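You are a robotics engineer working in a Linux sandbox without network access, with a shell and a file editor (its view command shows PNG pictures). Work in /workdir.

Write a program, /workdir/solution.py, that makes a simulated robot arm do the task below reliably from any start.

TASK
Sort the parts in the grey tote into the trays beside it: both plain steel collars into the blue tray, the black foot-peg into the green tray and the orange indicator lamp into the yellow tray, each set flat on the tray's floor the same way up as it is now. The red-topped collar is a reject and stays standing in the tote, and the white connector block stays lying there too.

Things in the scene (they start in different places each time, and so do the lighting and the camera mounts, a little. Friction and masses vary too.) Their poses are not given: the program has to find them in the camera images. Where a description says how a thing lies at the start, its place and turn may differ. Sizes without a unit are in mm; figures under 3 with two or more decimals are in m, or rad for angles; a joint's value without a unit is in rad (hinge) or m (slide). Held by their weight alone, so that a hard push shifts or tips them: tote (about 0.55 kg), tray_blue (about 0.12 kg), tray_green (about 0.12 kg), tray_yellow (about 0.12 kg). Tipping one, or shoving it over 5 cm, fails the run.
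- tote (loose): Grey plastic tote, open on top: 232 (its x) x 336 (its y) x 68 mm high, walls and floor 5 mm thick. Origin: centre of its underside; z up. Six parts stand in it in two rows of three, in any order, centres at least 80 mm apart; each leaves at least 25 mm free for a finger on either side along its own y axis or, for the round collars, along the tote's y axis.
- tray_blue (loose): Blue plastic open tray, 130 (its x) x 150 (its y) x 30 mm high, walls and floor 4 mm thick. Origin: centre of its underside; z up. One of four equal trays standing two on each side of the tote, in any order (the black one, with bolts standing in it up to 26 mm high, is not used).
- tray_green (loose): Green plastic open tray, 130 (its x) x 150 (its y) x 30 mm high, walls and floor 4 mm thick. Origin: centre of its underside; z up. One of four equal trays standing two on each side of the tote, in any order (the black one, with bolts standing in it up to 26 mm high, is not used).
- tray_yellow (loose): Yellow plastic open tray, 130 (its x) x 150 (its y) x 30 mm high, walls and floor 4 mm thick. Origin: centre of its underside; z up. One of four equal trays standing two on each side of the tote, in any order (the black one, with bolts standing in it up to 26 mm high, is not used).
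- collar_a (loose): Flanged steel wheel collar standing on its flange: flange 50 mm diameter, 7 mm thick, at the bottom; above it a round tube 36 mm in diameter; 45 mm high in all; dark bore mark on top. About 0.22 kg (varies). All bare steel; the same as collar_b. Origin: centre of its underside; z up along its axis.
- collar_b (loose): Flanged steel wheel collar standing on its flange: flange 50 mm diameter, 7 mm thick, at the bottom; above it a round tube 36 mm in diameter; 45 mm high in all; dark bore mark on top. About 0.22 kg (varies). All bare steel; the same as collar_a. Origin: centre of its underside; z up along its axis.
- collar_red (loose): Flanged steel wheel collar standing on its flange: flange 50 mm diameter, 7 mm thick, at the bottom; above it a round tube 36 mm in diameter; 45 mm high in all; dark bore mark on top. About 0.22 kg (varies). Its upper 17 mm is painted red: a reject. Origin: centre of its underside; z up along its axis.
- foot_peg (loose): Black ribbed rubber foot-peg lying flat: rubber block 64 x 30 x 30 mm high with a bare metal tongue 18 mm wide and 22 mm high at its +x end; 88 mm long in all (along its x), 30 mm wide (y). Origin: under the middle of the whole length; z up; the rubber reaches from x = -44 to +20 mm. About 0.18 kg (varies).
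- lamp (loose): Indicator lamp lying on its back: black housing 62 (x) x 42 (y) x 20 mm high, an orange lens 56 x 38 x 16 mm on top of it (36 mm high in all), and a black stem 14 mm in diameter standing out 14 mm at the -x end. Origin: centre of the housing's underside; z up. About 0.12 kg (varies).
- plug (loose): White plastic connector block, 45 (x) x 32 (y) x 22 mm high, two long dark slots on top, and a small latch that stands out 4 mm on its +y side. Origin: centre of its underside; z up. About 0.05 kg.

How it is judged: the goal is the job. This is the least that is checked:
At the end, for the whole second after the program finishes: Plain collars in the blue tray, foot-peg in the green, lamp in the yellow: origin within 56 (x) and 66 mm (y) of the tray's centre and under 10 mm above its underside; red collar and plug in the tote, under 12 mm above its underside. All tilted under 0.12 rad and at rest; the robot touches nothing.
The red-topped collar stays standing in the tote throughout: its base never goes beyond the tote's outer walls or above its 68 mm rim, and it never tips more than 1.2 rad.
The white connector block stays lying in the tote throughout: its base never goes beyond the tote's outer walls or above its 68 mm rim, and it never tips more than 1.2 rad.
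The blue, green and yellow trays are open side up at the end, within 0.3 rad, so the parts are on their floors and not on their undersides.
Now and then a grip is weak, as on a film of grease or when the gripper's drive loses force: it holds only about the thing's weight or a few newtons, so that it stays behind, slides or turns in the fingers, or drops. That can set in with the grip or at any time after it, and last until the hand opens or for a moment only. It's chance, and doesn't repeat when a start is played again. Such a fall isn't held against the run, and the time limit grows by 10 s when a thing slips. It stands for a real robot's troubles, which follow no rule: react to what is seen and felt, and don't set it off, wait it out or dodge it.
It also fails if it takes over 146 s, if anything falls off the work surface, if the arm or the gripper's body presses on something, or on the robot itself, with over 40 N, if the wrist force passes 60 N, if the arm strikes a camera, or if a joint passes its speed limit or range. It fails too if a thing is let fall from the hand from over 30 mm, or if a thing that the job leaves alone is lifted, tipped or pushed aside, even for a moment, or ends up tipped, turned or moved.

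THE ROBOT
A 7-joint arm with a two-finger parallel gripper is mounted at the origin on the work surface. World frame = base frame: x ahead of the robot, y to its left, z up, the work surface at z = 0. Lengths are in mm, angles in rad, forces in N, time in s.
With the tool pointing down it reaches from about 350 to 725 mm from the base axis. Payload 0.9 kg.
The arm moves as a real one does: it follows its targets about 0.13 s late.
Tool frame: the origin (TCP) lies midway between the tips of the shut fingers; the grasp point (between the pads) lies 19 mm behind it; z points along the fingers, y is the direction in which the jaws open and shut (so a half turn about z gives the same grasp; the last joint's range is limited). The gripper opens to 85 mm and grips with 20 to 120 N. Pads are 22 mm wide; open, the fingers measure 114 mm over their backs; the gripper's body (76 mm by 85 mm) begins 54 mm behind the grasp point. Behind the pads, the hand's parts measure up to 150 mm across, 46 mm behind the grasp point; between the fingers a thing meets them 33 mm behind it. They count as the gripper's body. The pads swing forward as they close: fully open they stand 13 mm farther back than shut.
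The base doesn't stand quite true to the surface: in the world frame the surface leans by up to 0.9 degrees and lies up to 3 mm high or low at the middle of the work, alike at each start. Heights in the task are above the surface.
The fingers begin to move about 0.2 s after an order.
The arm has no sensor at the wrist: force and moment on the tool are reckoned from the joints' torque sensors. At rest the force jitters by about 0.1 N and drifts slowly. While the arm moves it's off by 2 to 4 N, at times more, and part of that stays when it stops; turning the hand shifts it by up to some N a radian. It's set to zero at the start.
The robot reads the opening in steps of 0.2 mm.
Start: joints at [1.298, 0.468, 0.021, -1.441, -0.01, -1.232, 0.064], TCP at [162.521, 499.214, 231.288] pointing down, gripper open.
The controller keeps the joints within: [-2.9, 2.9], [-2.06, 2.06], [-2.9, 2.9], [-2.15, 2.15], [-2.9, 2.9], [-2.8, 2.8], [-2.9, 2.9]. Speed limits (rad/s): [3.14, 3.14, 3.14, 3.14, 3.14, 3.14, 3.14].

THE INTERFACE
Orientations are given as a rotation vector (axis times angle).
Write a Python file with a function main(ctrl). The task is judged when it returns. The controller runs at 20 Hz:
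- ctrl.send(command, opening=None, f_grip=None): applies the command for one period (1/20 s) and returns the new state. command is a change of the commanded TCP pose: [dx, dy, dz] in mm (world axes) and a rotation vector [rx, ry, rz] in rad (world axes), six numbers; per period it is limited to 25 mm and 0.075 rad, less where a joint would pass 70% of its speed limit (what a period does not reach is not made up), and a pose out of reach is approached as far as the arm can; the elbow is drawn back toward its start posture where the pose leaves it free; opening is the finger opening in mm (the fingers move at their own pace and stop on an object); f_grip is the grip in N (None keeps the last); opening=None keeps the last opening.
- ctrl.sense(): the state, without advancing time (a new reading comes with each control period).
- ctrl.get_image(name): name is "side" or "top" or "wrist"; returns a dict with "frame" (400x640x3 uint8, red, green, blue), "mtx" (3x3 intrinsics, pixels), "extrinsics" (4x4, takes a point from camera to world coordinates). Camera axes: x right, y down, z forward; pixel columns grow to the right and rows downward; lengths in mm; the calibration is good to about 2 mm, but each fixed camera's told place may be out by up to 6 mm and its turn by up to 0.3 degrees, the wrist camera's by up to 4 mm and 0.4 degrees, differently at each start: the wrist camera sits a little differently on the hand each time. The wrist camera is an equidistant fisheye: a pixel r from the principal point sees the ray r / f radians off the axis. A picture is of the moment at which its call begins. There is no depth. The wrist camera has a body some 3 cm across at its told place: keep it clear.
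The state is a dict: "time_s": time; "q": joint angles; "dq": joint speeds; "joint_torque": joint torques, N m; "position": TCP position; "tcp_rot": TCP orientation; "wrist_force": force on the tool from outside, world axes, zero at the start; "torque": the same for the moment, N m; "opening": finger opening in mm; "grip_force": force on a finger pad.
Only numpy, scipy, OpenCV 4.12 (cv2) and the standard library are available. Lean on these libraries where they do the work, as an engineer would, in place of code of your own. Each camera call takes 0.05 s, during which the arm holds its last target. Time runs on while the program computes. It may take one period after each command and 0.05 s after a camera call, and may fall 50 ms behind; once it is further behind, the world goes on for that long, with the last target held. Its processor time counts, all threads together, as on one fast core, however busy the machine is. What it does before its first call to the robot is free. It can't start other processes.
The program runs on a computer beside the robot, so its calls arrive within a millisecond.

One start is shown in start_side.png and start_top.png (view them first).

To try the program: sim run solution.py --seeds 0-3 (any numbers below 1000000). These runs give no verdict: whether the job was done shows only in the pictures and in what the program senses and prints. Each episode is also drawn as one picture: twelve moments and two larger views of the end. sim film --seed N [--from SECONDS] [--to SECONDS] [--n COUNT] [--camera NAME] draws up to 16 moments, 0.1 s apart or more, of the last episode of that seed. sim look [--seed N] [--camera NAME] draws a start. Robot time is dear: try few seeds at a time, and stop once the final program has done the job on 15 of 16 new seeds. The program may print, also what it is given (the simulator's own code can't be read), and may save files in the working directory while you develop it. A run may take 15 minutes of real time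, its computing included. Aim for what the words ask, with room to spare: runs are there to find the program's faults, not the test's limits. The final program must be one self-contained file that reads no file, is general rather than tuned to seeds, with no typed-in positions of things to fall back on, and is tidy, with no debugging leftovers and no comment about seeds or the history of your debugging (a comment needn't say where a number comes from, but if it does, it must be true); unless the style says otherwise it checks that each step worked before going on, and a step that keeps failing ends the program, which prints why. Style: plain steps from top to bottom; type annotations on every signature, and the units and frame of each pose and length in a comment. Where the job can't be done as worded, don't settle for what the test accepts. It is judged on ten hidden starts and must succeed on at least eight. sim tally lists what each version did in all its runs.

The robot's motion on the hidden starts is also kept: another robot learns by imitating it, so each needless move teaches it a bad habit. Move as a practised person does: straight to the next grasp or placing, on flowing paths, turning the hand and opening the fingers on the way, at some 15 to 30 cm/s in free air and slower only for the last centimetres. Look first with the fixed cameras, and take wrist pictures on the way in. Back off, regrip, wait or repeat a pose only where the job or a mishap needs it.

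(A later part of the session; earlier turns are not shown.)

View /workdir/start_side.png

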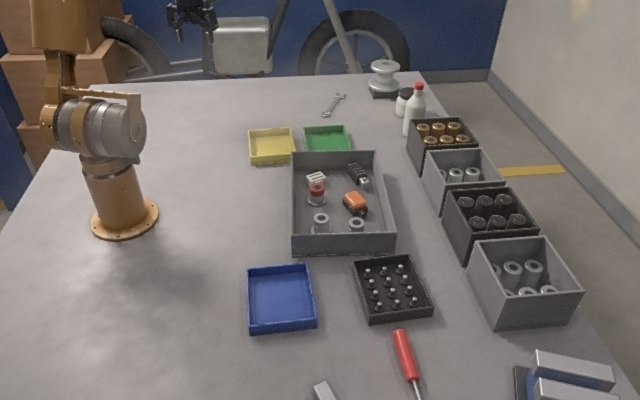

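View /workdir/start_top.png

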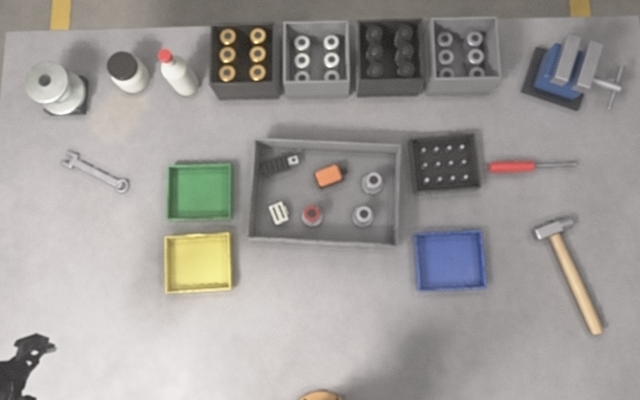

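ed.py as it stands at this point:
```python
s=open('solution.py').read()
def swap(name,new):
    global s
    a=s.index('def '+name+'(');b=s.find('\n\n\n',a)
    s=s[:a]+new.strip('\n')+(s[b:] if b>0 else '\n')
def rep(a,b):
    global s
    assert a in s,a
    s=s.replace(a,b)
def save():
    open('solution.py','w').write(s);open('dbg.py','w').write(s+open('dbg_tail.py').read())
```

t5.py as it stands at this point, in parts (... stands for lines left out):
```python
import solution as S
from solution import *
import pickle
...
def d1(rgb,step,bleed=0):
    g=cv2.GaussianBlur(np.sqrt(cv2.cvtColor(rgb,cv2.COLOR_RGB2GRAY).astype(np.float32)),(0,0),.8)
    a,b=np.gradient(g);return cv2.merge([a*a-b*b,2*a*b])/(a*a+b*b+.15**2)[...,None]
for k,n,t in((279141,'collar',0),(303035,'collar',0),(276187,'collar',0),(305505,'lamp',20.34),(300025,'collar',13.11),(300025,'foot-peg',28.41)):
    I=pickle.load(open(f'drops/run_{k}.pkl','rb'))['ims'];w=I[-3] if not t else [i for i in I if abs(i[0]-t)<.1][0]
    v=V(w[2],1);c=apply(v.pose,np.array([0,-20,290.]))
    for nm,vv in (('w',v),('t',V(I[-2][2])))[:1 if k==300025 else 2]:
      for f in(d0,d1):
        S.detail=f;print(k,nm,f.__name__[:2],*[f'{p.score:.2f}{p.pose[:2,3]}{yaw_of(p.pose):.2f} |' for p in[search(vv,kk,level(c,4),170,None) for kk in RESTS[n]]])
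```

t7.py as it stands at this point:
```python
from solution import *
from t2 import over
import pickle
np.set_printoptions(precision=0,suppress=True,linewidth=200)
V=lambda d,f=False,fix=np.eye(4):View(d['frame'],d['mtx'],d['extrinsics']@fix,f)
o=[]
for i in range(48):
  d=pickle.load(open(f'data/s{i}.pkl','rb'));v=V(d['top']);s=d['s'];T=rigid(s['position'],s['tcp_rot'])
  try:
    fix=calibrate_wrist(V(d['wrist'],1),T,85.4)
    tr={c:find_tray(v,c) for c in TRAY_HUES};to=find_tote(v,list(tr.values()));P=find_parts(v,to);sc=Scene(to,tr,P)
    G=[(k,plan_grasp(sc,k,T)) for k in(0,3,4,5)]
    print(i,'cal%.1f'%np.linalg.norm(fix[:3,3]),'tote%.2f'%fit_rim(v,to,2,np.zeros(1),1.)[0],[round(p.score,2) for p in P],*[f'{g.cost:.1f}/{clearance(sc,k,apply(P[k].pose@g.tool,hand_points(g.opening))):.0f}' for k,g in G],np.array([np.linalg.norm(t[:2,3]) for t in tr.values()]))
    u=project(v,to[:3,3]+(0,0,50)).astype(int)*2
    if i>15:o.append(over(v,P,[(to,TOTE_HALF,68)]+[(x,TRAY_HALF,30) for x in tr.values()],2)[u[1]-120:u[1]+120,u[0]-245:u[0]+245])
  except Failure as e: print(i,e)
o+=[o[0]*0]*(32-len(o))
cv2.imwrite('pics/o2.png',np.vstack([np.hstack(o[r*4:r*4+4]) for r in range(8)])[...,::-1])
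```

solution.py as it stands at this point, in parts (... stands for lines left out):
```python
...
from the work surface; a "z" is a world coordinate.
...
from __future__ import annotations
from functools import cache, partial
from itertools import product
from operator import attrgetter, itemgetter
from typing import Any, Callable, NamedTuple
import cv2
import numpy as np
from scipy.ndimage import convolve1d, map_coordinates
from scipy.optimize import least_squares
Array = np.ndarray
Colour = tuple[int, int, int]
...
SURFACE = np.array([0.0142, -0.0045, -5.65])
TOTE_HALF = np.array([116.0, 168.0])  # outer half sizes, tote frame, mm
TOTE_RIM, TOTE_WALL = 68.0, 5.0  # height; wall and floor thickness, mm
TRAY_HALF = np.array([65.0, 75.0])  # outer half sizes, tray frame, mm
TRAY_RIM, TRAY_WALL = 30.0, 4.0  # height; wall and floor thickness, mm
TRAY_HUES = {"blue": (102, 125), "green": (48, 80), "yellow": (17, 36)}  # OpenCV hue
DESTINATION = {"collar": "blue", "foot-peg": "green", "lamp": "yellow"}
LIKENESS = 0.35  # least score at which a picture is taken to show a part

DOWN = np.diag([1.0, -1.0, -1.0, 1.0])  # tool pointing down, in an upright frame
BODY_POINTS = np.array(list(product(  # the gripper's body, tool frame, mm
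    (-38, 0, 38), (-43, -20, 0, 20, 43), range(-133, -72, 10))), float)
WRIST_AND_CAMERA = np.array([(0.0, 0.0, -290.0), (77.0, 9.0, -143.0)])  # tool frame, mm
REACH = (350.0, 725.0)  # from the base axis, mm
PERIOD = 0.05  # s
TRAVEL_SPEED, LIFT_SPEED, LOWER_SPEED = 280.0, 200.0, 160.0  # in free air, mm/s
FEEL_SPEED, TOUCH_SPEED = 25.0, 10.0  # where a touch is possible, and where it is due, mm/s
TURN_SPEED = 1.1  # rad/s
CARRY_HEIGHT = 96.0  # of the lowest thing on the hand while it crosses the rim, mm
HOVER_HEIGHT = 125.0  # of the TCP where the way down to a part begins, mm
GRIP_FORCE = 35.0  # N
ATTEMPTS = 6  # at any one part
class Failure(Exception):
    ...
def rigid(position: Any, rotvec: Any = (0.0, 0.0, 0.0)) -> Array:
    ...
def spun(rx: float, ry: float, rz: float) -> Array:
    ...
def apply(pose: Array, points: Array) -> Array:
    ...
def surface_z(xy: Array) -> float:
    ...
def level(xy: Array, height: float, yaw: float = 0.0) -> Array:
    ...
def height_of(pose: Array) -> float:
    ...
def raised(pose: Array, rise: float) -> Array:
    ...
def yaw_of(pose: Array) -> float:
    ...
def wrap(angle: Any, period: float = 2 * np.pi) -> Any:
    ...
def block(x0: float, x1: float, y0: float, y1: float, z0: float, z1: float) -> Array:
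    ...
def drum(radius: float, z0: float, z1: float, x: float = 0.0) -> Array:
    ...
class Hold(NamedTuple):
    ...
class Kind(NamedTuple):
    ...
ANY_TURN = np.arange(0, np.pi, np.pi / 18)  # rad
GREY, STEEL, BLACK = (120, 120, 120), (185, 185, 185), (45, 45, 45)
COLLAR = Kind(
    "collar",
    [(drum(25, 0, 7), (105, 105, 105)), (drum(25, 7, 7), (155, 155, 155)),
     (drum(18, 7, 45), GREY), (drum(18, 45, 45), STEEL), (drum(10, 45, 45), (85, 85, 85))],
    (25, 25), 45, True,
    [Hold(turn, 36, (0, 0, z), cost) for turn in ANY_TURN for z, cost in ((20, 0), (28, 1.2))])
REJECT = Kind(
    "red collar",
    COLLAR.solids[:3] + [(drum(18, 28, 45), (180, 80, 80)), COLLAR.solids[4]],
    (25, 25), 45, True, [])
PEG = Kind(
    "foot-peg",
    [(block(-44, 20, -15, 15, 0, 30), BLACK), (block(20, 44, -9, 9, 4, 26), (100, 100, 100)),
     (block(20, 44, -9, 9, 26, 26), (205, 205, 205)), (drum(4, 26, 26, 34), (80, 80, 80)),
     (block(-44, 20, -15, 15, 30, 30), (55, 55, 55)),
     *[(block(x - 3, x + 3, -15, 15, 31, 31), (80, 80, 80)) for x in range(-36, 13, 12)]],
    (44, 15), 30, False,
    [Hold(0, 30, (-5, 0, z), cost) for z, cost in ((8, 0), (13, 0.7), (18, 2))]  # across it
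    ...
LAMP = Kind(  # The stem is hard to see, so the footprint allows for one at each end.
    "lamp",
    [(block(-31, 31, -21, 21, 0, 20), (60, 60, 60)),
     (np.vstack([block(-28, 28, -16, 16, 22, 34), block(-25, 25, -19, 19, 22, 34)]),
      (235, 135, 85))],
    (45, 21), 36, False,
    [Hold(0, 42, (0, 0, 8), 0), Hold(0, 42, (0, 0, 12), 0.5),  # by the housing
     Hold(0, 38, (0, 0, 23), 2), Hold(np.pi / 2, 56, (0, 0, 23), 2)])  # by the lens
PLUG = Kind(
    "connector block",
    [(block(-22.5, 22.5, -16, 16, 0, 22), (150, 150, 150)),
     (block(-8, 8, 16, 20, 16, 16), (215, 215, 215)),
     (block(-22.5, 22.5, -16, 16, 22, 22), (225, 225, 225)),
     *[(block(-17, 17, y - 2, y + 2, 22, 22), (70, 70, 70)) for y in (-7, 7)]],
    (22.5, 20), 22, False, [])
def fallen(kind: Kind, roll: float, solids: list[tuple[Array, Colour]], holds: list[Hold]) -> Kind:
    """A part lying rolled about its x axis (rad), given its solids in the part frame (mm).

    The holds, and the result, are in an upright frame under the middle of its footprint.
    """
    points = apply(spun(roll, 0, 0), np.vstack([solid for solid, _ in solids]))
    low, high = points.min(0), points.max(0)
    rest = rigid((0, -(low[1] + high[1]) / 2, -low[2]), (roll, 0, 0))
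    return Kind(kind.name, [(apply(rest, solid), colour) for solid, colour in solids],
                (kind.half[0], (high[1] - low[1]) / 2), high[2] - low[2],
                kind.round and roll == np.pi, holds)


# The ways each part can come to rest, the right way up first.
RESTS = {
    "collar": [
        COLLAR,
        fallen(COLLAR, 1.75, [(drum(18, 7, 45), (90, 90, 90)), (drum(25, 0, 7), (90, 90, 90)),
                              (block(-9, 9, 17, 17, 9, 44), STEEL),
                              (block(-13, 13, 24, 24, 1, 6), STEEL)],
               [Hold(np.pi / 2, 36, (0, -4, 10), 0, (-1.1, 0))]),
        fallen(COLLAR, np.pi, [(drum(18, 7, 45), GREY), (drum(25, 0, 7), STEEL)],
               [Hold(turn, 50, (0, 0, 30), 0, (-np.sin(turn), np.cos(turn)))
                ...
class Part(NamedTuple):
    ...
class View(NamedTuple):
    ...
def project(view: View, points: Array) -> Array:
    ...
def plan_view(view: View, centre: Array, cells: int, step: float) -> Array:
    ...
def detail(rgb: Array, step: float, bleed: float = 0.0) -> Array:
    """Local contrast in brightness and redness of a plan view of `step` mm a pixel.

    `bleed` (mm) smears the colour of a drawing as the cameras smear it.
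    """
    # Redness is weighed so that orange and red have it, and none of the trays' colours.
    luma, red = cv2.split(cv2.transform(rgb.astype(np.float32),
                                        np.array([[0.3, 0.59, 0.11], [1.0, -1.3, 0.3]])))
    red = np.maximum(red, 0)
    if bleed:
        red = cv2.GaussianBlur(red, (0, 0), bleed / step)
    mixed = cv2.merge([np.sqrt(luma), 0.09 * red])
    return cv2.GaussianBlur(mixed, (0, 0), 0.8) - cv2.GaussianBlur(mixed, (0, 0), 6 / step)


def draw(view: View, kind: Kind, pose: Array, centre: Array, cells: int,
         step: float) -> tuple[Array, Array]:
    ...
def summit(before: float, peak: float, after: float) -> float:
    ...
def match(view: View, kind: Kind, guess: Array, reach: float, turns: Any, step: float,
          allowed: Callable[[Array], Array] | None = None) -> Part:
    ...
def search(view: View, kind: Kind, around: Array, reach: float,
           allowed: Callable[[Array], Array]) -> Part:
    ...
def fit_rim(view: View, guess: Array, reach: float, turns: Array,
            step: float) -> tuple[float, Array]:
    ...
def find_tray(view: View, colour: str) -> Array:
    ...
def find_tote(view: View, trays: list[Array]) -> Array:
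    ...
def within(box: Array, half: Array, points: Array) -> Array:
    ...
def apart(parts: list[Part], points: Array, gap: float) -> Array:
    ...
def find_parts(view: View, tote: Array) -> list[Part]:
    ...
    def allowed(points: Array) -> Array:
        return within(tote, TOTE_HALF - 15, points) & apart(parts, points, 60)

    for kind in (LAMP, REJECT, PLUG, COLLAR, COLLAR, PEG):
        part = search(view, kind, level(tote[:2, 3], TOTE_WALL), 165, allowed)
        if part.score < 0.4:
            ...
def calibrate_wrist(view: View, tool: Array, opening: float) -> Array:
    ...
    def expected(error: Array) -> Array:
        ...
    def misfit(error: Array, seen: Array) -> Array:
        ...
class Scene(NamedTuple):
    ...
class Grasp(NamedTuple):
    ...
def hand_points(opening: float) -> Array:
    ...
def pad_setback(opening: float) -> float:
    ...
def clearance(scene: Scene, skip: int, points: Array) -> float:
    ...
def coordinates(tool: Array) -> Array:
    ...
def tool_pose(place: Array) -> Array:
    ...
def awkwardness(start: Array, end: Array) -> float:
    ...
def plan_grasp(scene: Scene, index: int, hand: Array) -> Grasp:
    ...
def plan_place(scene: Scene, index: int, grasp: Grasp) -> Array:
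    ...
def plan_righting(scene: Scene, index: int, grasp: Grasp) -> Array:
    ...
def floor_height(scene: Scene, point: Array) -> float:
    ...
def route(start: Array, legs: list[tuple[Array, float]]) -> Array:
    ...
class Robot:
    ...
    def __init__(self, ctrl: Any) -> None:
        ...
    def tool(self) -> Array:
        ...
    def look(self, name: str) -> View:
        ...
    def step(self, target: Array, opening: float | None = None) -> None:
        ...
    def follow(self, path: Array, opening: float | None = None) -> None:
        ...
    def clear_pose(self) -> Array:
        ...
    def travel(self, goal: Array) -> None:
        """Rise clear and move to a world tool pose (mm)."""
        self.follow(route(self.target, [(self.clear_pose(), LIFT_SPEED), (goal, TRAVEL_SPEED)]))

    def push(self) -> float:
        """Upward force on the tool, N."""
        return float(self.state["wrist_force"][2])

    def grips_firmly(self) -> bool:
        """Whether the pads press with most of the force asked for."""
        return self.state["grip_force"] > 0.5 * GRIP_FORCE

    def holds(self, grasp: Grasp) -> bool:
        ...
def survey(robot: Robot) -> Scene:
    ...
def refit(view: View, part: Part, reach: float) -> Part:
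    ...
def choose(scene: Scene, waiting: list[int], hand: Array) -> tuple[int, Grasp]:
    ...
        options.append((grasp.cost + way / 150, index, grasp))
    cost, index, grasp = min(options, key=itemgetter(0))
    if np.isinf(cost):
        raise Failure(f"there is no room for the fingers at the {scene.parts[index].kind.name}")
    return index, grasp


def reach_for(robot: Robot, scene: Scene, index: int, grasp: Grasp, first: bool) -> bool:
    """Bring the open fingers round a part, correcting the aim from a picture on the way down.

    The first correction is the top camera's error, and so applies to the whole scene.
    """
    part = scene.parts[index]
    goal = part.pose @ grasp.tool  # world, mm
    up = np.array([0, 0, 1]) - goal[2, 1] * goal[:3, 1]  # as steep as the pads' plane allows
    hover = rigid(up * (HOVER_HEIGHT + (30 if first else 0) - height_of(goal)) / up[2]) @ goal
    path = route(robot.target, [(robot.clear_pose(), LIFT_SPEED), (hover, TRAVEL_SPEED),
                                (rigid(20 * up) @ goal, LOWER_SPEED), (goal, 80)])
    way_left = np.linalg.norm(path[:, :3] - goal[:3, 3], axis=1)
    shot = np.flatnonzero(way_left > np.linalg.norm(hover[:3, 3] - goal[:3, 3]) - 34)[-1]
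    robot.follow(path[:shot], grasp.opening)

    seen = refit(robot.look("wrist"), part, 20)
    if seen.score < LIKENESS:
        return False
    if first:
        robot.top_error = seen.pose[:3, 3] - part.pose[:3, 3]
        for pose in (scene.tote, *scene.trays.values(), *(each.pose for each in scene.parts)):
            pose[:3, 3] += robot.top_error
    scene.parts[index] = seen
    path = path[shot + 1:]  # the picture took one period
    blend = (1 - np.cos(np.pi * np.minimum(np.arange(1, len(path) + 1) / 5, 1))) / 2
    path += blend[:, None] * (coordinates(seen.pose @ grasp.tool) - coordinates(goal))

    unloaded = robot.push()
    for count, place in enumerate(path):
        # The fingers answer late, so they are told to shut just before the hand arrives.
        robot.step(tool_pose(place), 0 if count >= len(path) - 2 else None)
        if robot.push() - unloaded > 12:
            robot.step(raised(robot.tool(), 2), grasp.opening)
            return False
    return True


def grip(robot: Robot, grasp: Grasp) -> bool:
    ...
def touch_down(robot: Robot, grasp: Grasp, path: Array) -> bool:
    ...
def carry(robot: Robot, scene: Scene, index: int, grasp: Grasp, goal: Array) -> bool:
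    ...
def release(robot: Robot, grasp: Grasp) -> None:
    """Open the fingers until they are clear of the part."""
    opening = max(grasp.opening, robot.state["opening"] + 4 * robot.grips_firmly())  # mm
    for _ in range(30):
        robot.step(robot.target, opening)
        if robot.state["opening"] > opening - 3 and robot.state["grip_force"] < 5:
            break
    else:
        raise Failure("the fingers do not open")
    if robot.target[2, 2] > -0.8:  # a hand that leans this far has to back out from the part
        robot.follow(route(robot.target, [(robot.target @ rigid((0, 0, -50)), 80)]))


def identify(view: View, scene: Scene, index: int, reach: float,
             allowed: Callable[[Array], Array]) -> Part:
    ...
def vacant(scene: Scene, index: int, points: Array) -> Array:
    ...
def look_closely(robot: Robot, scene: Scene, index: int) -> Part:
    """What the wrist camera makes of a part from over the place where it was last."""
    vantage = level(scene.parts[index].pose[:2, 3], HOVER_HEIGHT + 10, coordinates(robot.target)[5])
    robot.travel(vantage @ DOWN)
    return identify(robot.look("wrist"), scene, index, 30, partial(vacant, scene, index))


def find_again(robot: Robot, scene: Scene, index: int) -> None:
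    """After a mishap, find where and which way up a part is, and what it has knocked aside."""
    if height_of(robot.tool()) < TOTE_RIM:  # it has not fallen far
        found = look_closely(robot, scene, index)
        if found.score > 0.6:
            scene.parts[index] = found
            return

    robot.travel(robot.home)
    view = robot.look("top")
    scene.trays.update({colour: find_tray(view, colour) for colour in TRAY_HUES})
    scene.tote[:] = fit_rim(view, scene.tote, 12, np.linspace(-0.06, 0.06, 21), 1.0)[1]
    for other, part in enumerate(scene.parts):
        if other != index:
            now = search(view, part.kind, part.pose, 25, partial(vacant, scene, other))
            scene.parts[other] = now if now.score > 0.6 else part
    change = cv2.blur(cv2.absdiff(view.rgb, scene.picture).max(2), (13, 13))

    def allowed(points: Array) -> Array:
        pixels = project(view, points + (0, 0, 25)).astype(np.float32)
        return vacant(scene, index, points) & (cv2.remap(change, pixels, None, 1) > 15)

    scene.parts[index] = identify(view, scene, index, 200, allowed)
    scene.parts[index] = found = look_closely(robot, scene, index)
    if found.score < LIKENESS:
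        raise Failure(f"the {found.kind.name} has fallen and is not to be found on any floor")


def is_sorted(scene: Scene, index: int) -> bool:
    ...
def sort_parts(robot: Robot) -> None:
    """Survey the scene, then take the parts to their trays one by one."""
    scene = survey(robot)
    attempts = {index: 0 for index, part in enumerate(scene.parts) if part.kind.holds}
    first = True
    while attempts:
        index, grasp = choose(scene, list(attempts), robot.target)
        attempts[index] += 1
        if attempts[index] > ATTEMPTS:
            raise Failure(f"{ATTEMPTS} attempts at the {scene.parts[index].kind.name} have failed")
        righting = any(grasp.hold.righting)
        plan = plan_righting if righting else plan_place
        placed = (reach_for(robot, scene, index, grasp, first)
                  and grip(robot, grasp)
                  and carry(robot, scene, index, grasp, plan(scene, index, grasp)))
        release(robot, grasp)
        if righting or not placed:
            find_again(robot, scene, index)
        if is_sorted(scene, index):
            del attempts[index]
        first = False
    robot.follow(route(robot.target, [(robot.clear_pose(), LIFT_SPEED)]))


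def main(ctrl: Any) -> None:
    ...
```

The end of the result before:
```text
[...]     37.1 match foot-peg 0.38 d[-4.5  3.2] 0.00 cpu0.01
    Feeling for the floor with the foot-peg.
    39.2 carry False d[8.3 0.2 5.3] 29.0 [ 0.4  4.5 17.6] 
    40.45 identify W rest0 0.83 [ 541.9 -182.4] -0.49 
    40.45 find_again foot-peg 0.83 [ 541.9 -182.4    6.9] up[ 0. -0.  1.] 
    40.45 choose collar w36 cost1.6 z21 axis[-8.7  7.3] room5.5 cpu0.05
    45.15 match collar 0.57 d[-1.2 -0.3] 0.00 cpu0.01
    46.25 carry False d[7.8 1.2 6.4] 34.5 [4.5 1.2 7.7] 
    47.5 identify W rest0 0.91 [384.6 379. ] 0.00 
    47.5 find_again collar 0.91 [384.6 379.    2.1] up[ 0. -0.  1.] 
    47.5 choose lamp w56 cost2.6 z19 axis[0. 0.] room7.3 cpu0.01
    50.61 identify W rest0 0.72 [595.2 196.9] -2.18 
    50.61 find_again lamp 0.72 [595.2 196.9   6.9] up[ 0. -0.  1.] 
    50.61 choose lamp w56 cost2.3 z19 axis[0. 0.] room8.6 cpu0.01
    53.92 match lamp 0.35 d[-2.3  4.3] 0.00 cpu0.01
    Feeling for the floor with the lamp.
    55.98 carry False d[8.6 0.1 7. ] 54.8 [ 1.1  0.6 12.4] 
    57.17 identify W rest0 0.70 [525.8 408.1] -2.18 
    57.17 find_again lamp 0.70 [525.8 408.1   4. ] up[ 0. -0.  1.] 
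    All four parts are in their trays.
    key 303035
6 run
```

```bash
cd /workdir; mkdir -p drops2; cp data/run_{300844,279141,303035,305505,275659,288516}.pkl drops2/; python3 - <<'E'
import pickle,cv2,numpy as np
np.set_printoptions(precision=2,suppress=True,linewidth=200)
R=[]
for k,ts in ((279141,(16.16,37.06,39.11)),(305505,(22.54,25.72,37.4)),(275659,(21.98,26.64,46.71)),(288516,(7.88,10.12,29.4)),(303035,(14.78,20.38,22.53))):
    L=pickle.load(open(f'data/run_{k}.pkl','rb'));I=L['ims']
    R.append(np.hstack([min(I,key=lambda i:abs(i[0]-t))[2]['frame'] for t in ts]))
    print(k,[(round(s['time_s'],1),round(np.linalg.norm(s['wrist_force']))) for _,_,s in L['log'] if np.linalg.norm(s['wrist_force'])>30])
for _,_,s in L['log'][::4]:
    if 9<s['time_s']<17: print(round(s['time_s'],1),s['position'].round(),s['q'])
cv2.imwrite('pics/l2.png',np.vstack(R)[...,::-1])
E
```

View /workdir/pics/l2.png

```text
279141 [(37.8, 45), (37.8, 51), (37.9, 34)]
305505 [(28.3, 52), (28.3, 59)]
275659 [(36.6, 37), (36.6, 46)]
288516 []
303035 []
9.1 [219. 373. 184.] [ 1.13  0.33 -0.02 -1.81 -0.   -1.   -0.15]
9.3 [241. 324. 166.] [ 1.06  0.31 -0.06 -1.91  0.01 -0.92 -0.27]
9.5 [263. 276. 149.] [ 0.98  0.3  -0.1  -2.    0.02 -0.84 -0.39]
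9.7 [280. 240. 137.] [ 0.9   0.3  -0.13 -2.05  0.03 -0.79 -0.5 ]
10.1 [283. 231. 134.] [ 0.88  0.3  -0.13 -2.06  0.04 -0.77 -0.53]
10.3 [285. 229. 133.] [ 0.87  0.3  -0.13 -2.06  0.04 -0.77 -0.58]
10.5 [284. 230. 131.] [ 0.81  0.3  -0.08 -2.06  0.06 -0.78 -0.77]
10.7 [282. 230. 128.] [ 0.74  0.3  -0.03 -2.06  0.09 -0.8  -1.02]
10.9 [281. 230. 127.] [ 0.67  0.3   0.03 -2.06  0.12 -0.81 -1.27]
11.1 [280. 231. 125.] [ 0.6   0.31  0.07 -2.05  0.15 -0.83 -1.53]
11.3 [280. 232. 122.] [ 0.54  0.32  0.12 -2.05  0.18 -0.84 -1.78]
11.5 [281. 234. 105.] [ 0.51  0.36  0.14 -2.06  0.2  -0.8  -1.95]
11.7 [279. 233.  73.] [ 0.51  0.42  0.13 -2.09  0.22 -0.71 -2.01]
11.9 [278. 232.  42.] [ 0.53  0.49  0.11 -2.11  0.25 -0.62 -2.06]
12.1 [277. 232.  20.] [ 0.54  0.55  0.09 -2.12  0.27 -0.56 -2.09]
12.3 [276. 232.  10.] [ 0.55  0.58  0.09 -2.12  0.29 -0.54 -2.11]
12.5 [276. 232.   9.] [ 0.55  0.58  0.08 -2.12  0.29 -0.54 -2.12]
12.7 [276. 232.   9.] [ 0.56  0.58  0.08 -2.12  0.3  -0.54 -2.12]
12.9 [273. 230.  12.] [ 0.56  0.57  0.07 -2.12  0.3  -0.55 -2.12]
13.1 [274. 231.  39.] [ 0.57  0.51  0.05 -2.1   0.29 -0.63 -2.1 ]
13.3 [275. 231.  77.] [ 0.59  0.43  0.03 -2.08  0.28 -0.73 -2.08]
13.5 [279. 225. 102.] [ 0.53  0.36  0.02 -2.08  0.35 -0.77 -2.15]
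13.7 [286. 203. 108.] [ 0.4   0.34 -0.05 -2.13  0.58 -0.77 -2.39]
13.9 [294. 178. 112.] [ 0.3   0.39 -0.21 -2.14  0.84 -0.87 -2.69]
14.1 [304. 153. 114.] [ 0.11  0.46 -0.24 -2.14  0.97 -1.01 -2.88]
14.3 [319. 131. 121.] [-0.23  0.51 -0.04 -2.14  0.97 -1.08 -2.9 ]
14.5 [325. 108. 124.] [-0.47  0.61  0.09 -2.13  0.96 -1.18 -2.9 ]
14.7 [333.  85. 125.] [-0.59  0.74  0.11 -2.07  0.96 -1.3  -2.88]
15.0 [336.  74. 115.] [-0.65  0.84  0.12 -2.03  0.95 -1.35 -2.87]
15.2 [336.  74. 108.] [-0.67  0.86  0.15 -2.03  0.94 -1.33 -2.87]
15.4 [336.  73.  83.] [-0.72  0.93  0.21 -2.02  0.91 -1.27 -2.88]
15.6 [336.  72.  69.] [-0.75  0.97  0.25 -2.02  0.9  -1.23 -2.88]
15.8 [337.  72.  63.] [-0.75  0.98  0.26 -2.01  0.89 -1.22 -2.88]
16.0 [336.  72.  58.] [-0.76  1.    0.27 -2.01  0.88 -1.2  -2.88]
16.2 [336.  72.  53.] [-0.77  1.01  0.28 -2.01  0.88 -1.19 -2.88]
16.4 [336.  72.  48.] [-0.78  1.02  0.29 -2.01  0.87 -1.18 -2.88]
16.6 [336.  72.  43.] [-0.79  1.04  0.3  -2.    0.87 -1.17 -2.89]
16.8 [336.  72.  38.] [-0.79  1.05  0.31 -2.    0.86 -1.16 -2.89]
17.0 [336.  72.  33.] [-0.8   1.06  0.31 -2.    0.85 -1.15 -2.89]
```

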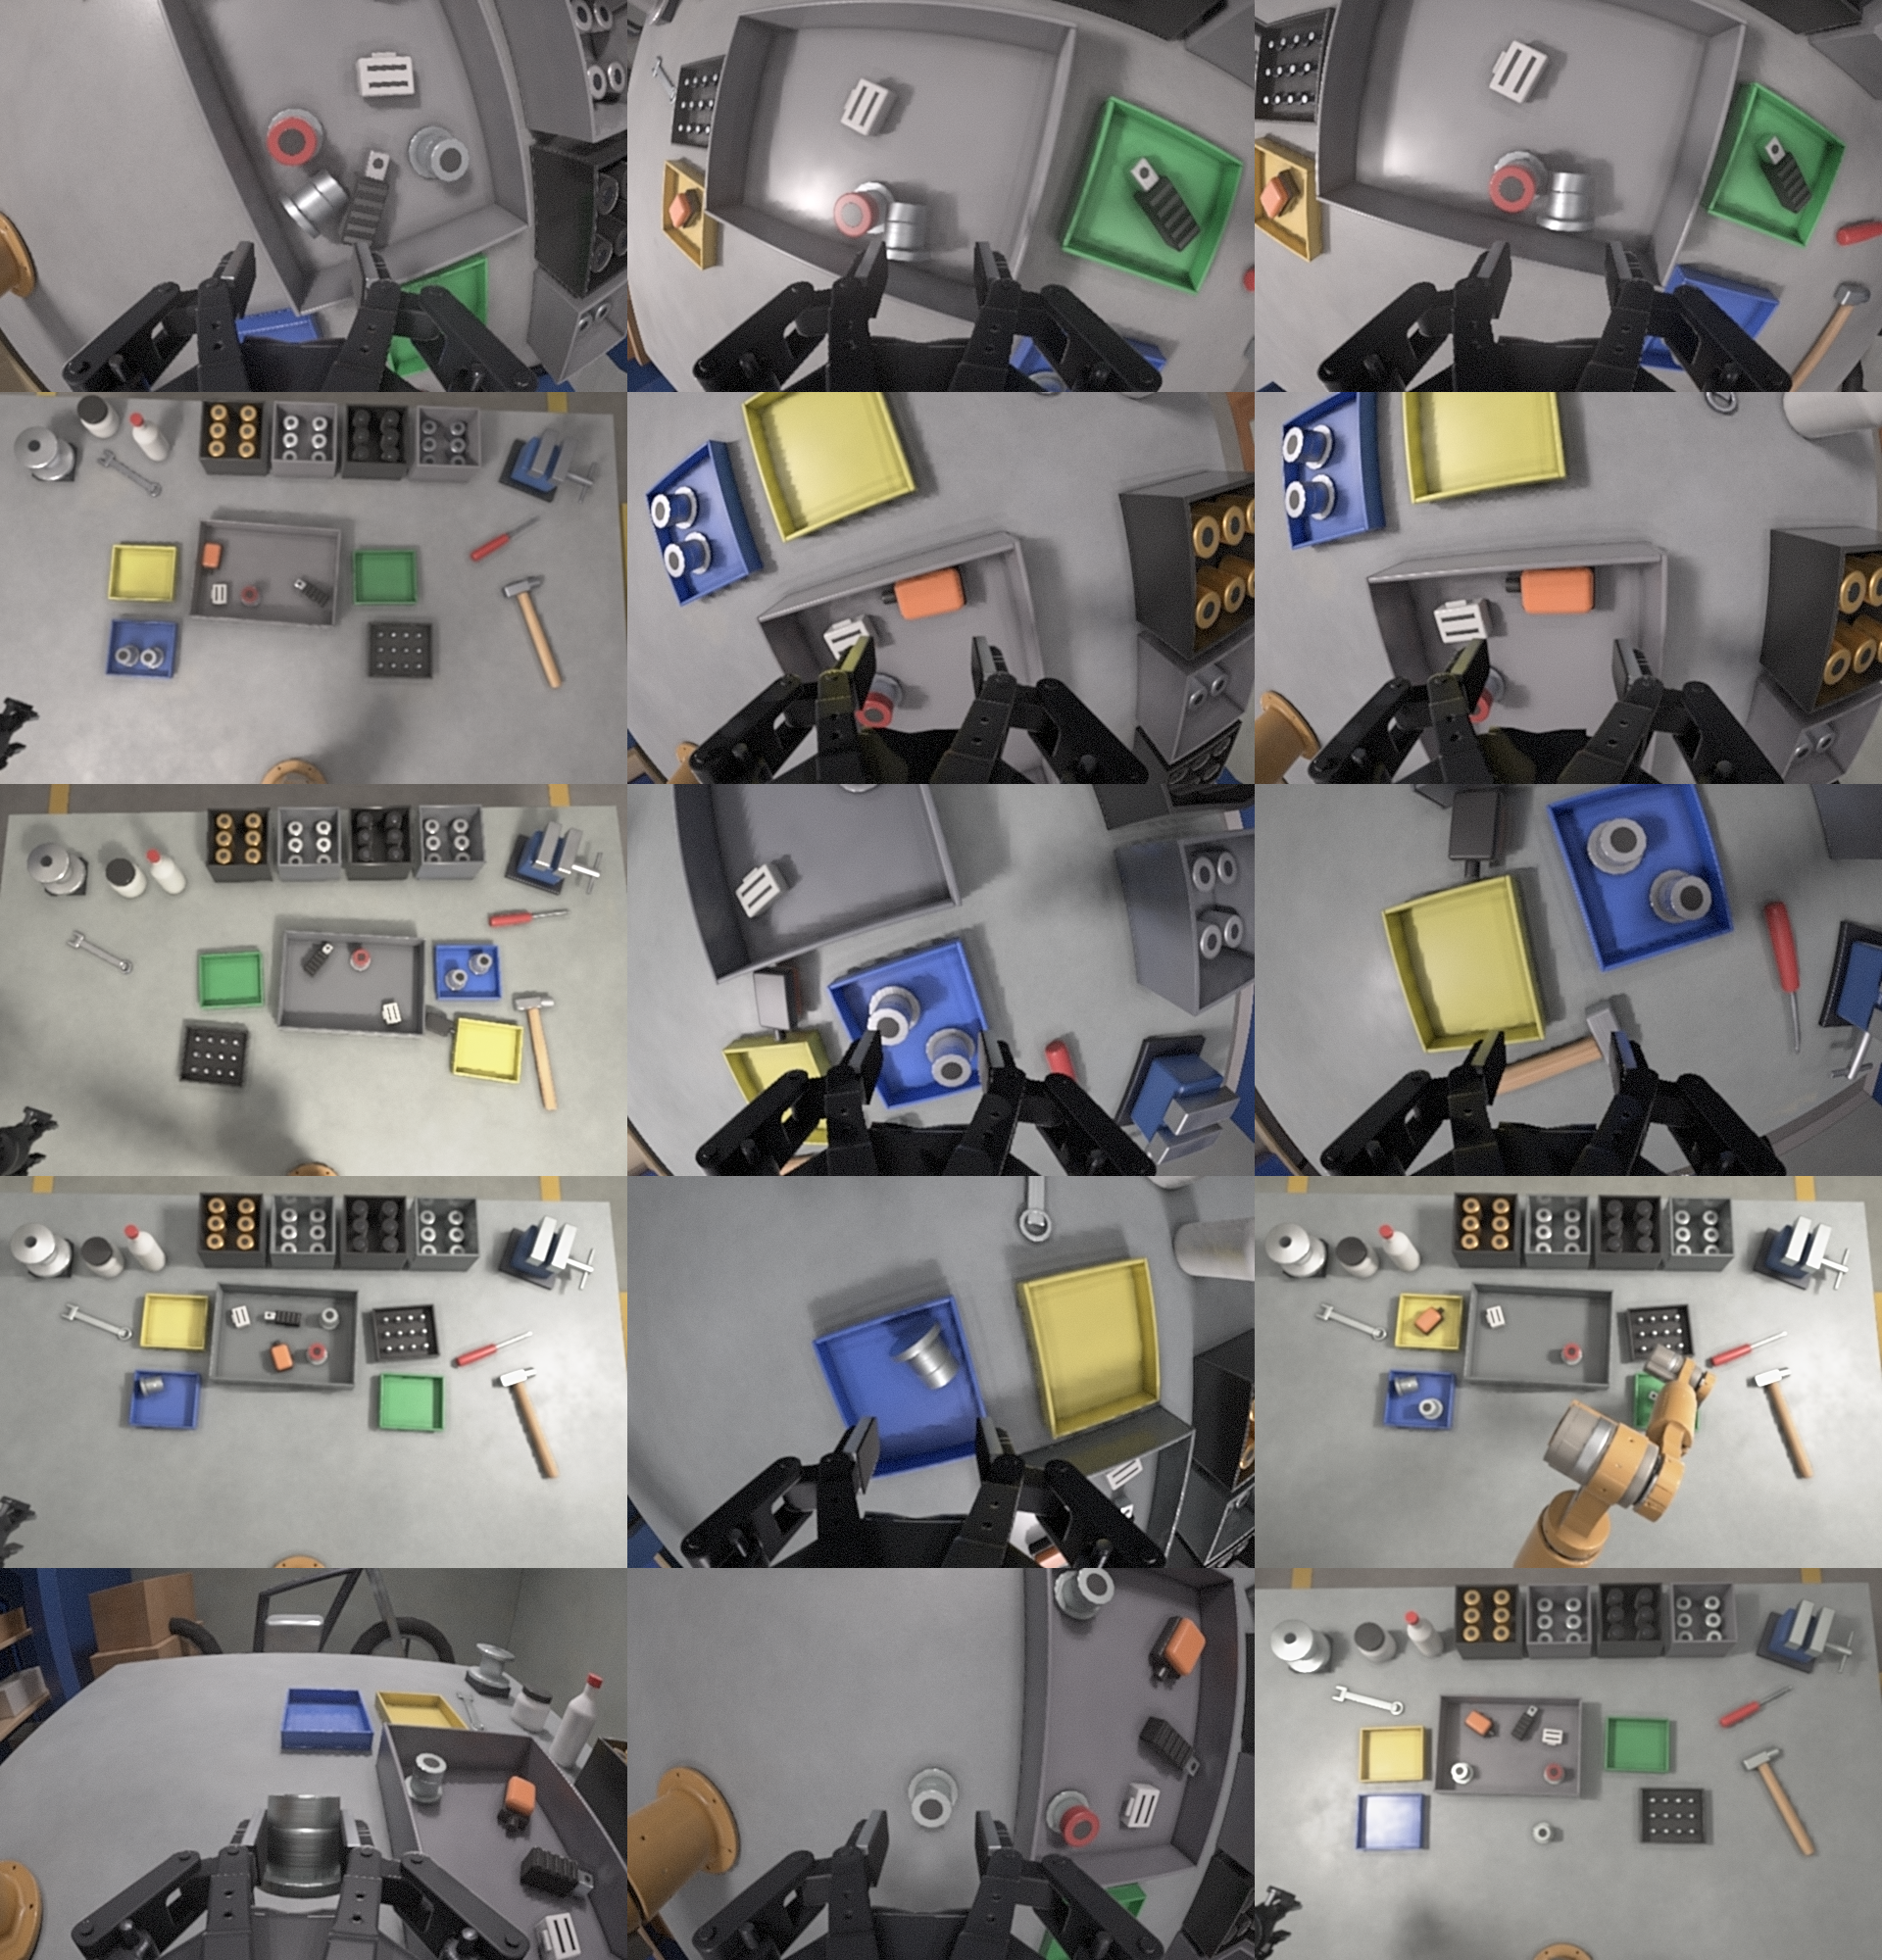

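```bash
cd /workdir; python3 - <<'E'
from ed import *
rep("0.09 * red","0.18 * red");rep("LIKENESS = 0.35","LIKENESS = 0.45")
rep("[Hold(np.pi / 2, 36, (0, -4, 10), 0, (-1.1, 0))]),","""[Hold(np.pi / 2, 36, (0, -4, 10), 0, (-1.05, 0)),
                Hold(np.pi / 2, 36, (0, -4, 16), 1, (-1.05, 0)),
                Hold(0, 47, (0, -2, 22), 2, (-0.95, 0))]),""")
rep('''(goal, TRAVEL_SPEED)]))
''','''(goal, TRAVEL_SPEED)]))
        for _ in range(4):  # the arm catches up
            self.step(self.target)
        self.resync()

    def resync(self) -> None:
        """With the arm at rest, forget any motion that a joint's limit has cut short."""
        error = np.linalg.inv(self.target) @ self.tool()
        if np.linalg.norm(error[:3, 3]) > 4 or np.abs(error[:3, :3] - np.eye(3)).max() > 0.04:
            self.target = self.tool()
''')
rep('"""Rise clear and move to a world tool pose (mm)."""','"""Rise clear, move to a world tool pose (mm) and come to rest."""')
rep('''        raise Failure("the fingers do not open")
''','''        raise Failure("the fingers do not open")
    if np.abs(robot.state["dq"]).max() < 0.1:
        robot.resync()
''')
rep("    if found.score < LIKENESS:\n        raise","    if found.score < SURE:\n        raise");rep("found.score > 0.6","found.score > SURE");rep("now.score > 0.6","now.score > SURE")
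rep("LIKENESS = 0.45  # least score at which a picture is taken to show a part","LIKENESS = 0.45  # least score at which a picture shows a part where one is expected\nSURE = 0.55  # the same, for a part that could be anywhere");rep("part.score < 0.4:","part.score < LIKENESS:")
rep('''    change = cv2.blur(cv2.absdiff(view.rgb, scene.picture).max(2), (13, 13))
''','''    # The part is where the picture has changed, and not to the colour of a tray.
    hsv = cv2.cvtColor(view.rgb, cv2.COLOR_RGB2HSV)
    change = cv2.blur(cv2.absdiff(view.rgb, scene.picture).max(2), (13, 13))
    for low, high in TRAY_HUES.values():
        change[cv2.blur(cv2.inRange(hsv, (low, 90, 35), (high, 255, 255)), (13, 13)) > 80] = 0
''')
rep("        return vacant(scene, index, points) & (cv2.remap(change, pixels, None, 1) > 15)","        changed = cv2.remap(change, pixels, None, cv2.INTER_LINEAR) > 15\n        return changed & vacant(scene, index, points)")
rep("scene, index, 30, partial","scene, index, 50, partial")
rep("grasp: Grasp, first: bool) -> bool:","grasp: Grasp, first: bool,\n              wary: bool) -> bool:")
rep("    The first correction is the top camera's error, and so applies to the whole scene.\n","    The `first` correction is the top camera's error, and so applies to the whole scene.\n    A `wary` approach, to a part that has had a mishap, is slow enough to stop at a touch.\n")
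rep('''    path = route(robot.target, [(robot.clear_pose(), LIFT_SPEED), (hover, TRAVEL_SPEED),
                                (rigid(20 * up) @ goal, LOWER_SPEED), (goal, 80)])''','''    last_leg, last_speed = (35, 35) if wary else (20, 80)  # mm, mm/s
    path = route(robot.target, [(robot.clear_pose(), LIFT_SPEED), (hover, TRAVEL_SPEED),
                                (rigid(last_leg * up) @ goal, LOWER_SPEED), (goal, last_speed)])''')
rep("def find_again(robot: Robot, scene: Scene, index: int) -> None:","def find_again(robot: Robot, scene: Scene, index: int) -> None:")
rep("    first = True\n    while","    displaced: set[int] = set()\n    first = True\n    while")
rep("grasp, first)\n","grasp, first, index in displaced)\n")
rep("        righting = any(grasp","        before = scene.parts[index].pose[:2, 3]  # world, mm\n        righting = any(grasp")
rep("            find_again(robot, scene, index)\n","            find_again(robot, scene, index)\n            if np.linalg.norm(scene.parts[index].pose[:2, 3] - before) > 8:\n                displaced.add(index)\n")
rep("to a part that has had a mishap,","to a part displaced by a mishap,")
save()
E
cat > t11.py <<'E'
from solution import *
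import pickle
np.set_printoptions(precision=1,suppress=True,linewidth=200)
V=lambda d,f=False,fix=np.eye(4):View(d['frame'],d['mtx'],d['extrinsics']@fix,f)
for f,n,t,c in(('drops2/run_305505','lamp',25.72,(552,217)),('drops2/run_305505','lamp',29.41,(552,217)),('drops2/run_305505','lamp',37.4,(552,217)),('drops/run_305505','lamp',20.34,(540,127)),('drops2/run_303035','collar',20.38,(330,75)),('drops2/run_300844','foot-peg',18.93,(462,-60))):
    v=V(min(pickle.load(open(f+'.pkl','rb'))['ims'],key=lambda i:abs(i[0]-t))[2],1)
    print(*[f'{p.score:.2f}{p.pose[:2,3]}{yaw_of(p.pose):.2f} |' for p in[search(v,kk,level(c,5),50,None) for kk in RESTS[n]]])
E
python3 t11.py; sed -i 's/Scene(to,tr,P)/Scene(to,tr,P,None)/' t7.py; OMP_NUM_THREADS=1 python3 t7.py | cut -c1-100; cat solution.py | sed -n '/^# -* the robot/,$p' | head -150
```

```text
0.64[549.6 214.3]-0.12 | 0.68[545. 183.]-0.10 | 0.70[544.6 183.1]3.03 | 0.32[598.2 198.8]1.59 |
0.77[550.1 217.6]3.04 | 0.58[551.6 195.7]-0.08 | 0.59[550.5 196.3]3.06 | 0.44[601. 219.]1.54 |
0.62[549.9 215.5]3.04 | 0.71[546.8 183.6]-0.10 | 0.73[546.2 183.7]3.04 | 0.32[598.2 198.5]1.55 |
0.45[541.  151.4]3.04 | 0.73[536.5 110. ]-0.07 | 0.73[535.9 110. ]3.06 | 0.65[535.7 101.9]3.07 |
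0.89[335.6  44.5]0.00 | 0.34[363.4  20.1]2.94 | 0.29[336.7  52.6]0.00 |
0.55[461.6 -61.6]1.60 | 0.47[462.1 -65.9]1.63 | 0.47[462.1 -65.9]1.63 | 0.50[462.  -65.9]1.63 |
0 cal3.2 tote0.64 [0.9, 0.96, 0.77, 0.87, 0.9, 0.7] 4.7/5 0.0/12 0.2/11 6.1/14 [511. 584. 651.]
1 cal2.1 tote0.66 [0.88, 0.94, 0.81, 0.88, 0.85, 0.69] 4.4/8 0.2/14 0.0/21 1.3/7 [635. 574. 470.]
2 cal3.4 tote0.67 [0.87, 0.94, 0.85, 0.82, 0.82, 0.66] 0.7/11 0.1/10 0.2/11 3.9/5 [434. 522. 592.]
3 cal2.0 tote0.71 [0.87, 0.94, 0.75, 0.81, 0.81, 0.78] 0.8/15 0.0/10 0.4/14 1.7/8 [705. 693. 525.]
4 cal4.1 tote0.56 [0.89, 0.96, 0.8, 0.89, 0.88, 0.79] 3.7/9 0.4/11 0.3/12 1.5/6 [464. 606. 474.]
5 cal4.0 tote0.63 [0.86, 0.94, 0.83, 0.85, 0.76, 0.62] 4.1/8 0.4/13 0.0/16 4.0/6 [654. 487. 498.]
6 cal3.3 tote0.47 [0.88, 0.97, 0.87, 0.89, 0.86, 0.78] 2.6/26 0.0/13 0.0/10 2.6/4 [618. 487. 645.]
7 cal0.6 tote0.71 [0.76, 0.96, 0.73, 0.84, 0.78, 0.69] 3.0/11 0.5/15 0.4/14 0.5/17 [483. 652. 499.]
8 cal1.0 tote0.67 [0.88, 0.95, 0.86, 0.88, 0.87, 0.64] 3.6/4 0.0/15 0.3/13 0.7/17 [485. 488. 643.]
9 cal2.6 tote0.67 [0.85, 0.95, 0.83, 0.83, 0.83, 0.72] 5.7/4 0.0/14 0.4/10 0.1/17 [494. 670. 530.]
10 cal3.2 tote0.63 [0.9, 0.95, 0.83, 0.82, 0.81, 0.72] 1.7/7 0.0/24 0.2/10 3.3/4 [494. 552. 635.]
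11 cal3.9 tote0.63 [0.89, 0.96, 0.77, 0.89, 0.87, 0.67] 0.4/8 0.0/10 0.4/15 1.5/9 [641. 539. 519.]
12 cal2.8 tote0.65 [0.88, 0.96, 0.83, 0.85, 0.9, 0.76] 0.6/11 0.3/10 0.4/14 0.5/8 [543. 502. 696.]
13 cal3.1 tote0.52 [0.86, 0.95, 0.87, 0.88, 0.82, 0.72] 1.9/7 0.2/12 2.2/5 1.1/14 [548. 575. 668.]
14 cal2.4 tote0.72 [0.88, 0.95, 0.82, 0.88, 0.85, 0.82] 1.4/7 0.4/16 0.2/12 1.3/8 [635. 464. 497.]
15 cal3.0 tote0.68 [0.88, 0.96, 0.75, 0.89, 0.88, 0.73] 0.8/16 0.2/10 0.2/12 0.3/10 [576. 552. 676.]
16 cal2.3 tote0.63 [0.9, 0.93, 0.79, 0.89, 0.86, 0.64] 0.8/19 0.4/11 0.0/20 4.7/5 [474. 571. 716.]
17 cal3.1 tote0.67 [0.87, 0.93, 0.86, 0.77, 0.76, 0.67] 5.3/6 0.0/11 0.1/10 7.9/4 [461. 710. 570.]
18 cal3.5 tote0.57 [0.89, 0.96, 0.82, 0.87, 0.88, 0.73] 2.0/6 0.0/17 1.5/5 0.9/11 [654. 685. 530.]
19 cal1.3 tote0.56 [0.89, 0.93, 0.78, 0.86, 0.88, 0.76] 0.8/21 0.1/12 0.0/14 9.0/6 [570. 457. 638.]
20 cal1.8 tote0.62 [0.88, 0.96, 0.82, 0.89, 0.89, 0.74] 0.5/19 0.0/20 0.3/11 0.5/11 [554. 517. 668.]
21 cal2.0 tote0.71 [0.85, 0.83, 0.76, 0.88, 0.88, 0.74] 1.7/5 0.2/11 0.3/12 1.1/9 [556. 471. 645.]
22 cal2.7 tote0.71 [0.71, 0.96, 0.72, 0.84, 0.85, 0.7] 2.8/23 0.0/14 1.2/5 0.6/10 [488. 658. 500.]
23 cal3.3 tote0.70 [0.9, 0.96, 0.81, 0.88, 0.87, 0.71] 2.2/5 0.4/14 0.0/12 6.2/15 [623. 520. 516.]
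24 cal3.9 tote0.66 [0.89, 0.94, 0.83, 0.85, 0.85, 0.8] 4.4/5 0.0/21 0.7/8 1.0/18 [532. 685. 653.]
25 cal1.9 tote0.67 [0.85, 0.94, 0.77, 0.87, 0.85, 0.79] 4.6/6 0.0/13 0.0/15 0.6/23 [508. 576. 674.]
26 cal2.9 tote0.57 [0.84, 0.95, 0.83, 0.86, 0.86, 0.79] 2.0/5 0.0/14 0.3/12 0.9/20 [428. 587. 431.]
27 cal3.8 tote0.66 [0.9, 0.97, 0.77, 0.86, 0.83, 0.68] 0.6/17 0.3/13 0.0/11 4.0/7 [605. 493. 621.]
28 cal2.8 tote0.73 [0.83, 0.93, 0.77, 0.88, 0.86, 0.69] 4.4/5 0.3/11 0.3/10 1.1/22 [471. 630. 527.]
29 cal2.8 tote0.65 [0.84, 0.97, 0.76, 0.86, 0.84, 0.74] 2.6/7 1.0/7 0.9/12 1.4/22 [548. 610. 689.]
30 cal3.0 tote0.61 [0.87, 0.96, 0.85, 0.89, 0.87, 0.74] 0.5/16 0.0/17 0.0/11 5.8/4 [646. 614. 516.]
31 cal4.4 tote0.67 [0.89, 0.96, 0.81, 0.89, 0.88, 0.71] 1.0/10 0.2/10 0.0/20 0.2/11 [500. 644. 474.]
32 cal1.7 tote0.57 [0.89, 0.96, 0.83, 0.86, 0.86, 0.75] 4.2/10 0.0/22 0.8/12 0.9/21 [572. 667. 703.]
33 cal4.0 tote0.69 [0.87, 0.96, 0.77, 0.88, 0.87, 0.57] 3.6/5 0.0/22 0.0/13 1.5/7 [440. 571. 612.]
34 cal2.3 tote0.62 [0.91, 0.96, 0.79, 0.87, 0.87, 0.75] 2.8/4 0.3/11 0.7/9 0.2/9 [503. 576. 421.]
35 cal4.3 tote0.59 [0.89, 0.96, 0.82, 0.86, 0.82, 0.78] 5.8/6 0.0/14 0.8/12 0.8/31 [605. 536. 430.]
36 cal3.4 tote0.67 [0.86, 0.96, 0.83, 0.87, 0.85, 0.74] 0.9/7 0.3/11 0.0/13 0.6/13 [463. 499. 642.]
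37 cal3.4 tote0.56 [0.86, 0.93, 0.8, 0.76, 0.72, 0.72] 2.7/7 0.3/11 0.4/9 1.4/6 [663. 512. 659.]
38 cal2.7 tote0.64 [0.82, 0.97, 0.79, 0.88, 0.9, 0.7] 0.7/16 0.4/11 0.3/9 0.0/17 [624. 610. 461.]
39 cal3.1 tote0.70 [0.9, 0.94, 0.81, 0.89, 0.85, 0.71] 1.0/16 0.3/12 1.4/5 12.8/1 [687. 484. 521.]
40 cal4.0 tote0.57 [0.88, 0.95, 0.82, 0.86, 0.82, 0.76] 3.2/5 0.0/19 0.4/11 0.7/19 [670. 522. 612.]
41 cal3.7 tote0.62 [0.84, 0.95, 0.79, 0.81, 0.66, 0.76] 1.0/12 0.4/14 0.4/13 2.9/6 [657. 491. 650.]
42 cal0.7 tote0.68 [0.9, 0.93, 0.82, 0.87, 0.85, 0.69] 3.9/8 0.8/11 0.0/14 2.6/9 [667. 655. 516.]
43 cal3.2 tote0.71 [0.87, 0.94, 0.85, 0.79, 0.73, 0.72] 1.3/9 0.3/14 2.8/6 0.1/17 [536. 606. 459.]
44 cal2.6 tote0.69 [0.88, 0.96, 0.79, 0.86, 0.88, 0.72] 0.1/14 0.3/9 0.4/13 1.1/16 [595. 607. 438.]
45 cal2.6 tote0.60 [0.91, 0.96, 0.84, 0.83, 0.85, 0.74] 3.1/5 0.0/22 0.0/22 4.5/4 [616. 466. 587.]
46 cal2.5 tote0.56 [0.89, 0.94, 0.83, 0.85, 0.86, 0.76] 1.3/12 0.0/18 0.0/18 2.2/8 [653. 444. 603.]
47 cal3.4 tote0.73 [0.86, 0.95, 0.82, 0.86, 0.82, 0.79] 2.8/7 0.2/10 0.0/13 0.3/19 [654. 481. 640.]
# ---------------------------------------------------------------- the robot

class Robot:
    """The controller, with the commanded tool pose and the cameras' corrections."""

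    def __init__(self, ctrl: Any) -> None:
        self.ctrl = ctrl
        self.state = ctrl.sense()
        self.target = self.tool()  # commanded tool pose, world, mm
        self.home = self.target  # a pose that leaves the top camera a free view
        self.top_error = np.zeros(3)  # top camera's true place less its told one, world, mm
        self.mount = np.eye(4)  # true wrist camera frame to its told frame, mm
        self.mount = calibrate_wrist(self.look("wrist"), self.tool(), self.state["opening"])

    def tool(self) -> Array:
        """Measured tool pose, world, mm."""
        return rigid(self.state["position"], self.state["tcp_rot"])

    def look(self, name: str) -> View:
        """Take a picture."""
        image, wrist = self.ctrl.get_image(name), name == "wrist"
        told = image["extrinsics"]
        pose = told @ self.mount if wrist else rigid(self.top_error) @ told
        return View(image["frame"], image["mtx"], pose, wrist)

    def step(self, target: Array, opening: float | None = None) -> None:
        """Command a world tool pose (mm) and an opening (mm) for one period."""
        shift = target[:3, 3] - self.target[:3, 3]
        turn = cv2.Rodrigues(target[:3, :3] @ self.target[:3, :3].T)[0].ravel()
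        share = 1 / max(1.0, np.linalg.norm(shift) / 24, np.linalg.norm(turn) / 0.074)
        self.state = self.ctrl.send(np.r_[shift, turn] * share, opening, GRIP_FORCE)
        self.target = (rigid(self.target[:3, 3] + shift * share, turn * share)
                       @ rigid(-self.target[:3, 3]) @ self.target)

    def follow(self, path: Array, opening: float | None = None) -> None:
        """Move along rows of tool coordinates; once above all parts, go to an opening (mm)."""
        for place in path:
            self.step(tool_pose(place), opening if height_of(self.tool()) > TOTE_RIM else None)

    def clear_pose(self) -> Array:
        """The commanded pose, raised if need be to pass over everything; world, mm."""
        return raised(self.target, max(0.0, CARRY_HEIGHT - height_of(self.target)))

    def travel(self, goal: Array) -> None:
        """Rise clear, move to a world tool pose (mm) and come to rest."""
        self.follow(route(self.target, [(self.clear_pose(), LIFT_SPEED), (goal, TRAVEL_SPEED)]))
        for _ in range(4):  # the arm catches up
            self.step(self.target)
        self.resync()

    def resync(self) -> None:
        """With the arm at rest, forget any motion that a joint's limit has cut short."""
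        error = np.linalg.inv(self.target) @ self.tool()
        if np.linalg.norm(error[:3, 3]) > 4 or np.abs(error[:3, :3] - np.eye(3)).max() > 0.04:
            self.target = self.tool()

    def push(self) -> float:
        """Upward force on the tool, N."""
        return float(self.state["wrist_force"][2])

    def grips_firmly(self) -> bool:
        """Whether the pads press with most of the force asked for."""
        return self.state["grip_force"] > 0.5 * GRIP_FORCE

    def holds(self, grasp: Grasp) -> bool:
        """Whether something as wide as the grasped part keeps the fingers apart."""
        return self.state["opening"] > grasp.hold.width - 8


# ---------------------------------------------------------------- the steps

def survey(robot: Robot) -> Scene:
    """Find the trays, the tote and the parts with the top camera."""
    view = robot.look("top")
    trays = {colour: find_tray(view, colour) for colour in TRAY_HUES}
    tote = find_tote(view, list(trays.values()))
    return Scene(tote, trays, find_parts(view, tote), view.rgb)


def refit(view: View, part: Part, reach: float) -> Part:
    """Fit a part in a wrist picture, within reach (mm) of where it is believed to be."""
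    return match(view, part.kind, part.pose, reach, np.linspace(-0.12, 0.12, 5), 1.0)


def choose(scene: Scene, waiting: list[int], hand: Array) -> tuple[int, Grasp]:
    """The next part and its grasp: one that is easy to take and near the hand (world pose, mm)."""
    options = []
    for index in waiting:
        grasp = plan_grasp(scene, index, hand)
        way = np.linalg.norm(scene.parts[index].pose[:2, 3] - hand[:2, 3])
        options.append((grasp.cost + way / 150, index, grasp))
    cost, index, grasp = min(options, key=itemgetter(0))
    if np.isinf(cost):
        raise Failure(f"there is no room for the fingers at the {scene.parts[index].kind.name}")
    return index, grasp


def reach_for(robot: Robot, scene: Scene, index: int, grasp: Grasp, first: bool,
              wary: bool) -> bool:
    """Bring the open fingers round a part, correcting the aim from a picture on the way down.

    The `first` correction is the top camera's error, and so applies to the whole scene.
    A `wary` approach, to a part displaced by a mishap, is slow enough to stop at a touch.
    """
    part = scene.parts[index]
    goal = part.pose @ grasp.tool  # world, mm
    up = np.array([0, 0, 1]) - goal[2, 1] * goal[:3, 1]  # as steep as the pads' plane allows
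    hover = rigid(up * (HOVER_HEIGHT + (30 if first else 0) - height_of(goal)) / up[2]) @ goal
    last_leg, last_speed = (35, 35) if wary else (20, 80)  # mm, mm/s
    path = route(robot.target, [(robot.clear_pose(), LIFT_SPEED), (hover, TRAVEL_SPEED),
                                (rigid(last_leg * up) @ goal, LOWER_SPEED), (goal, last_speed)])
    way_left = np.linalg.norm(path[:, :3] - goal[:3, 3], axis=1)
    shot = np.flatnonzero(way_left > np.linalg.norm(hover[:3, 3] - goal[:3, 3]) - 34)[-1]
    robot.follow(path[:shot], grasp.opening)

    seen = refit(robot.look("wrist"), part, 20)
    if seen.score < LIKENESS:
        return False
    if first:
        robot.top_error = seen.pose[:3, 3] - part.pose[:3, 3]
        for pose in (scene.tote, *scene.trays.values(), *(each.pose for each in scene.parts)):
            pose[:3, 3] += robot.top_error
    scene.parts[index] = seen
    path = path[shot + 1:]  # the picture took one period
    blend = (1 - np.cos(np.pi * np.minimum(np.arange(1, len(path) + 1) / 5, 1))) / 2
    path += blend[:, None] * (coordinates(seen.pose @ grasp.tool) - coordinates(goal))

    unloaded = robot.push()
    for count, place in enumerate(path):
        # The fingers answer late, so they are told to shut just before the hand arrives.
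        robot.step(tool_pose(place), 0 if count >= len(path) - 2 else None)
        if robot.push() - unloaded > 12:
            robot.step(raised(robot.tool(), 2), grasp.opening)
            return False
    return True


def grip(robot: Robot, grasp: Grasp) -> bool:
    """Shut the fingers, and tell whether they hold the part firmly."""
    for _ in range(16):
        robot.step(robot.target, 0)
        if robot.grips_firmly():
            return abs(robot.state["opening"] - grasp.hold.width) < 6
    return False


def touch_down(robot: Robot, grasp: Grasp, path: Array) -> bool:
    """Lower the held part along rows of tool coordinates until it is felt to touch."""
    pushes = [robot.push()]
    for place in path:
```

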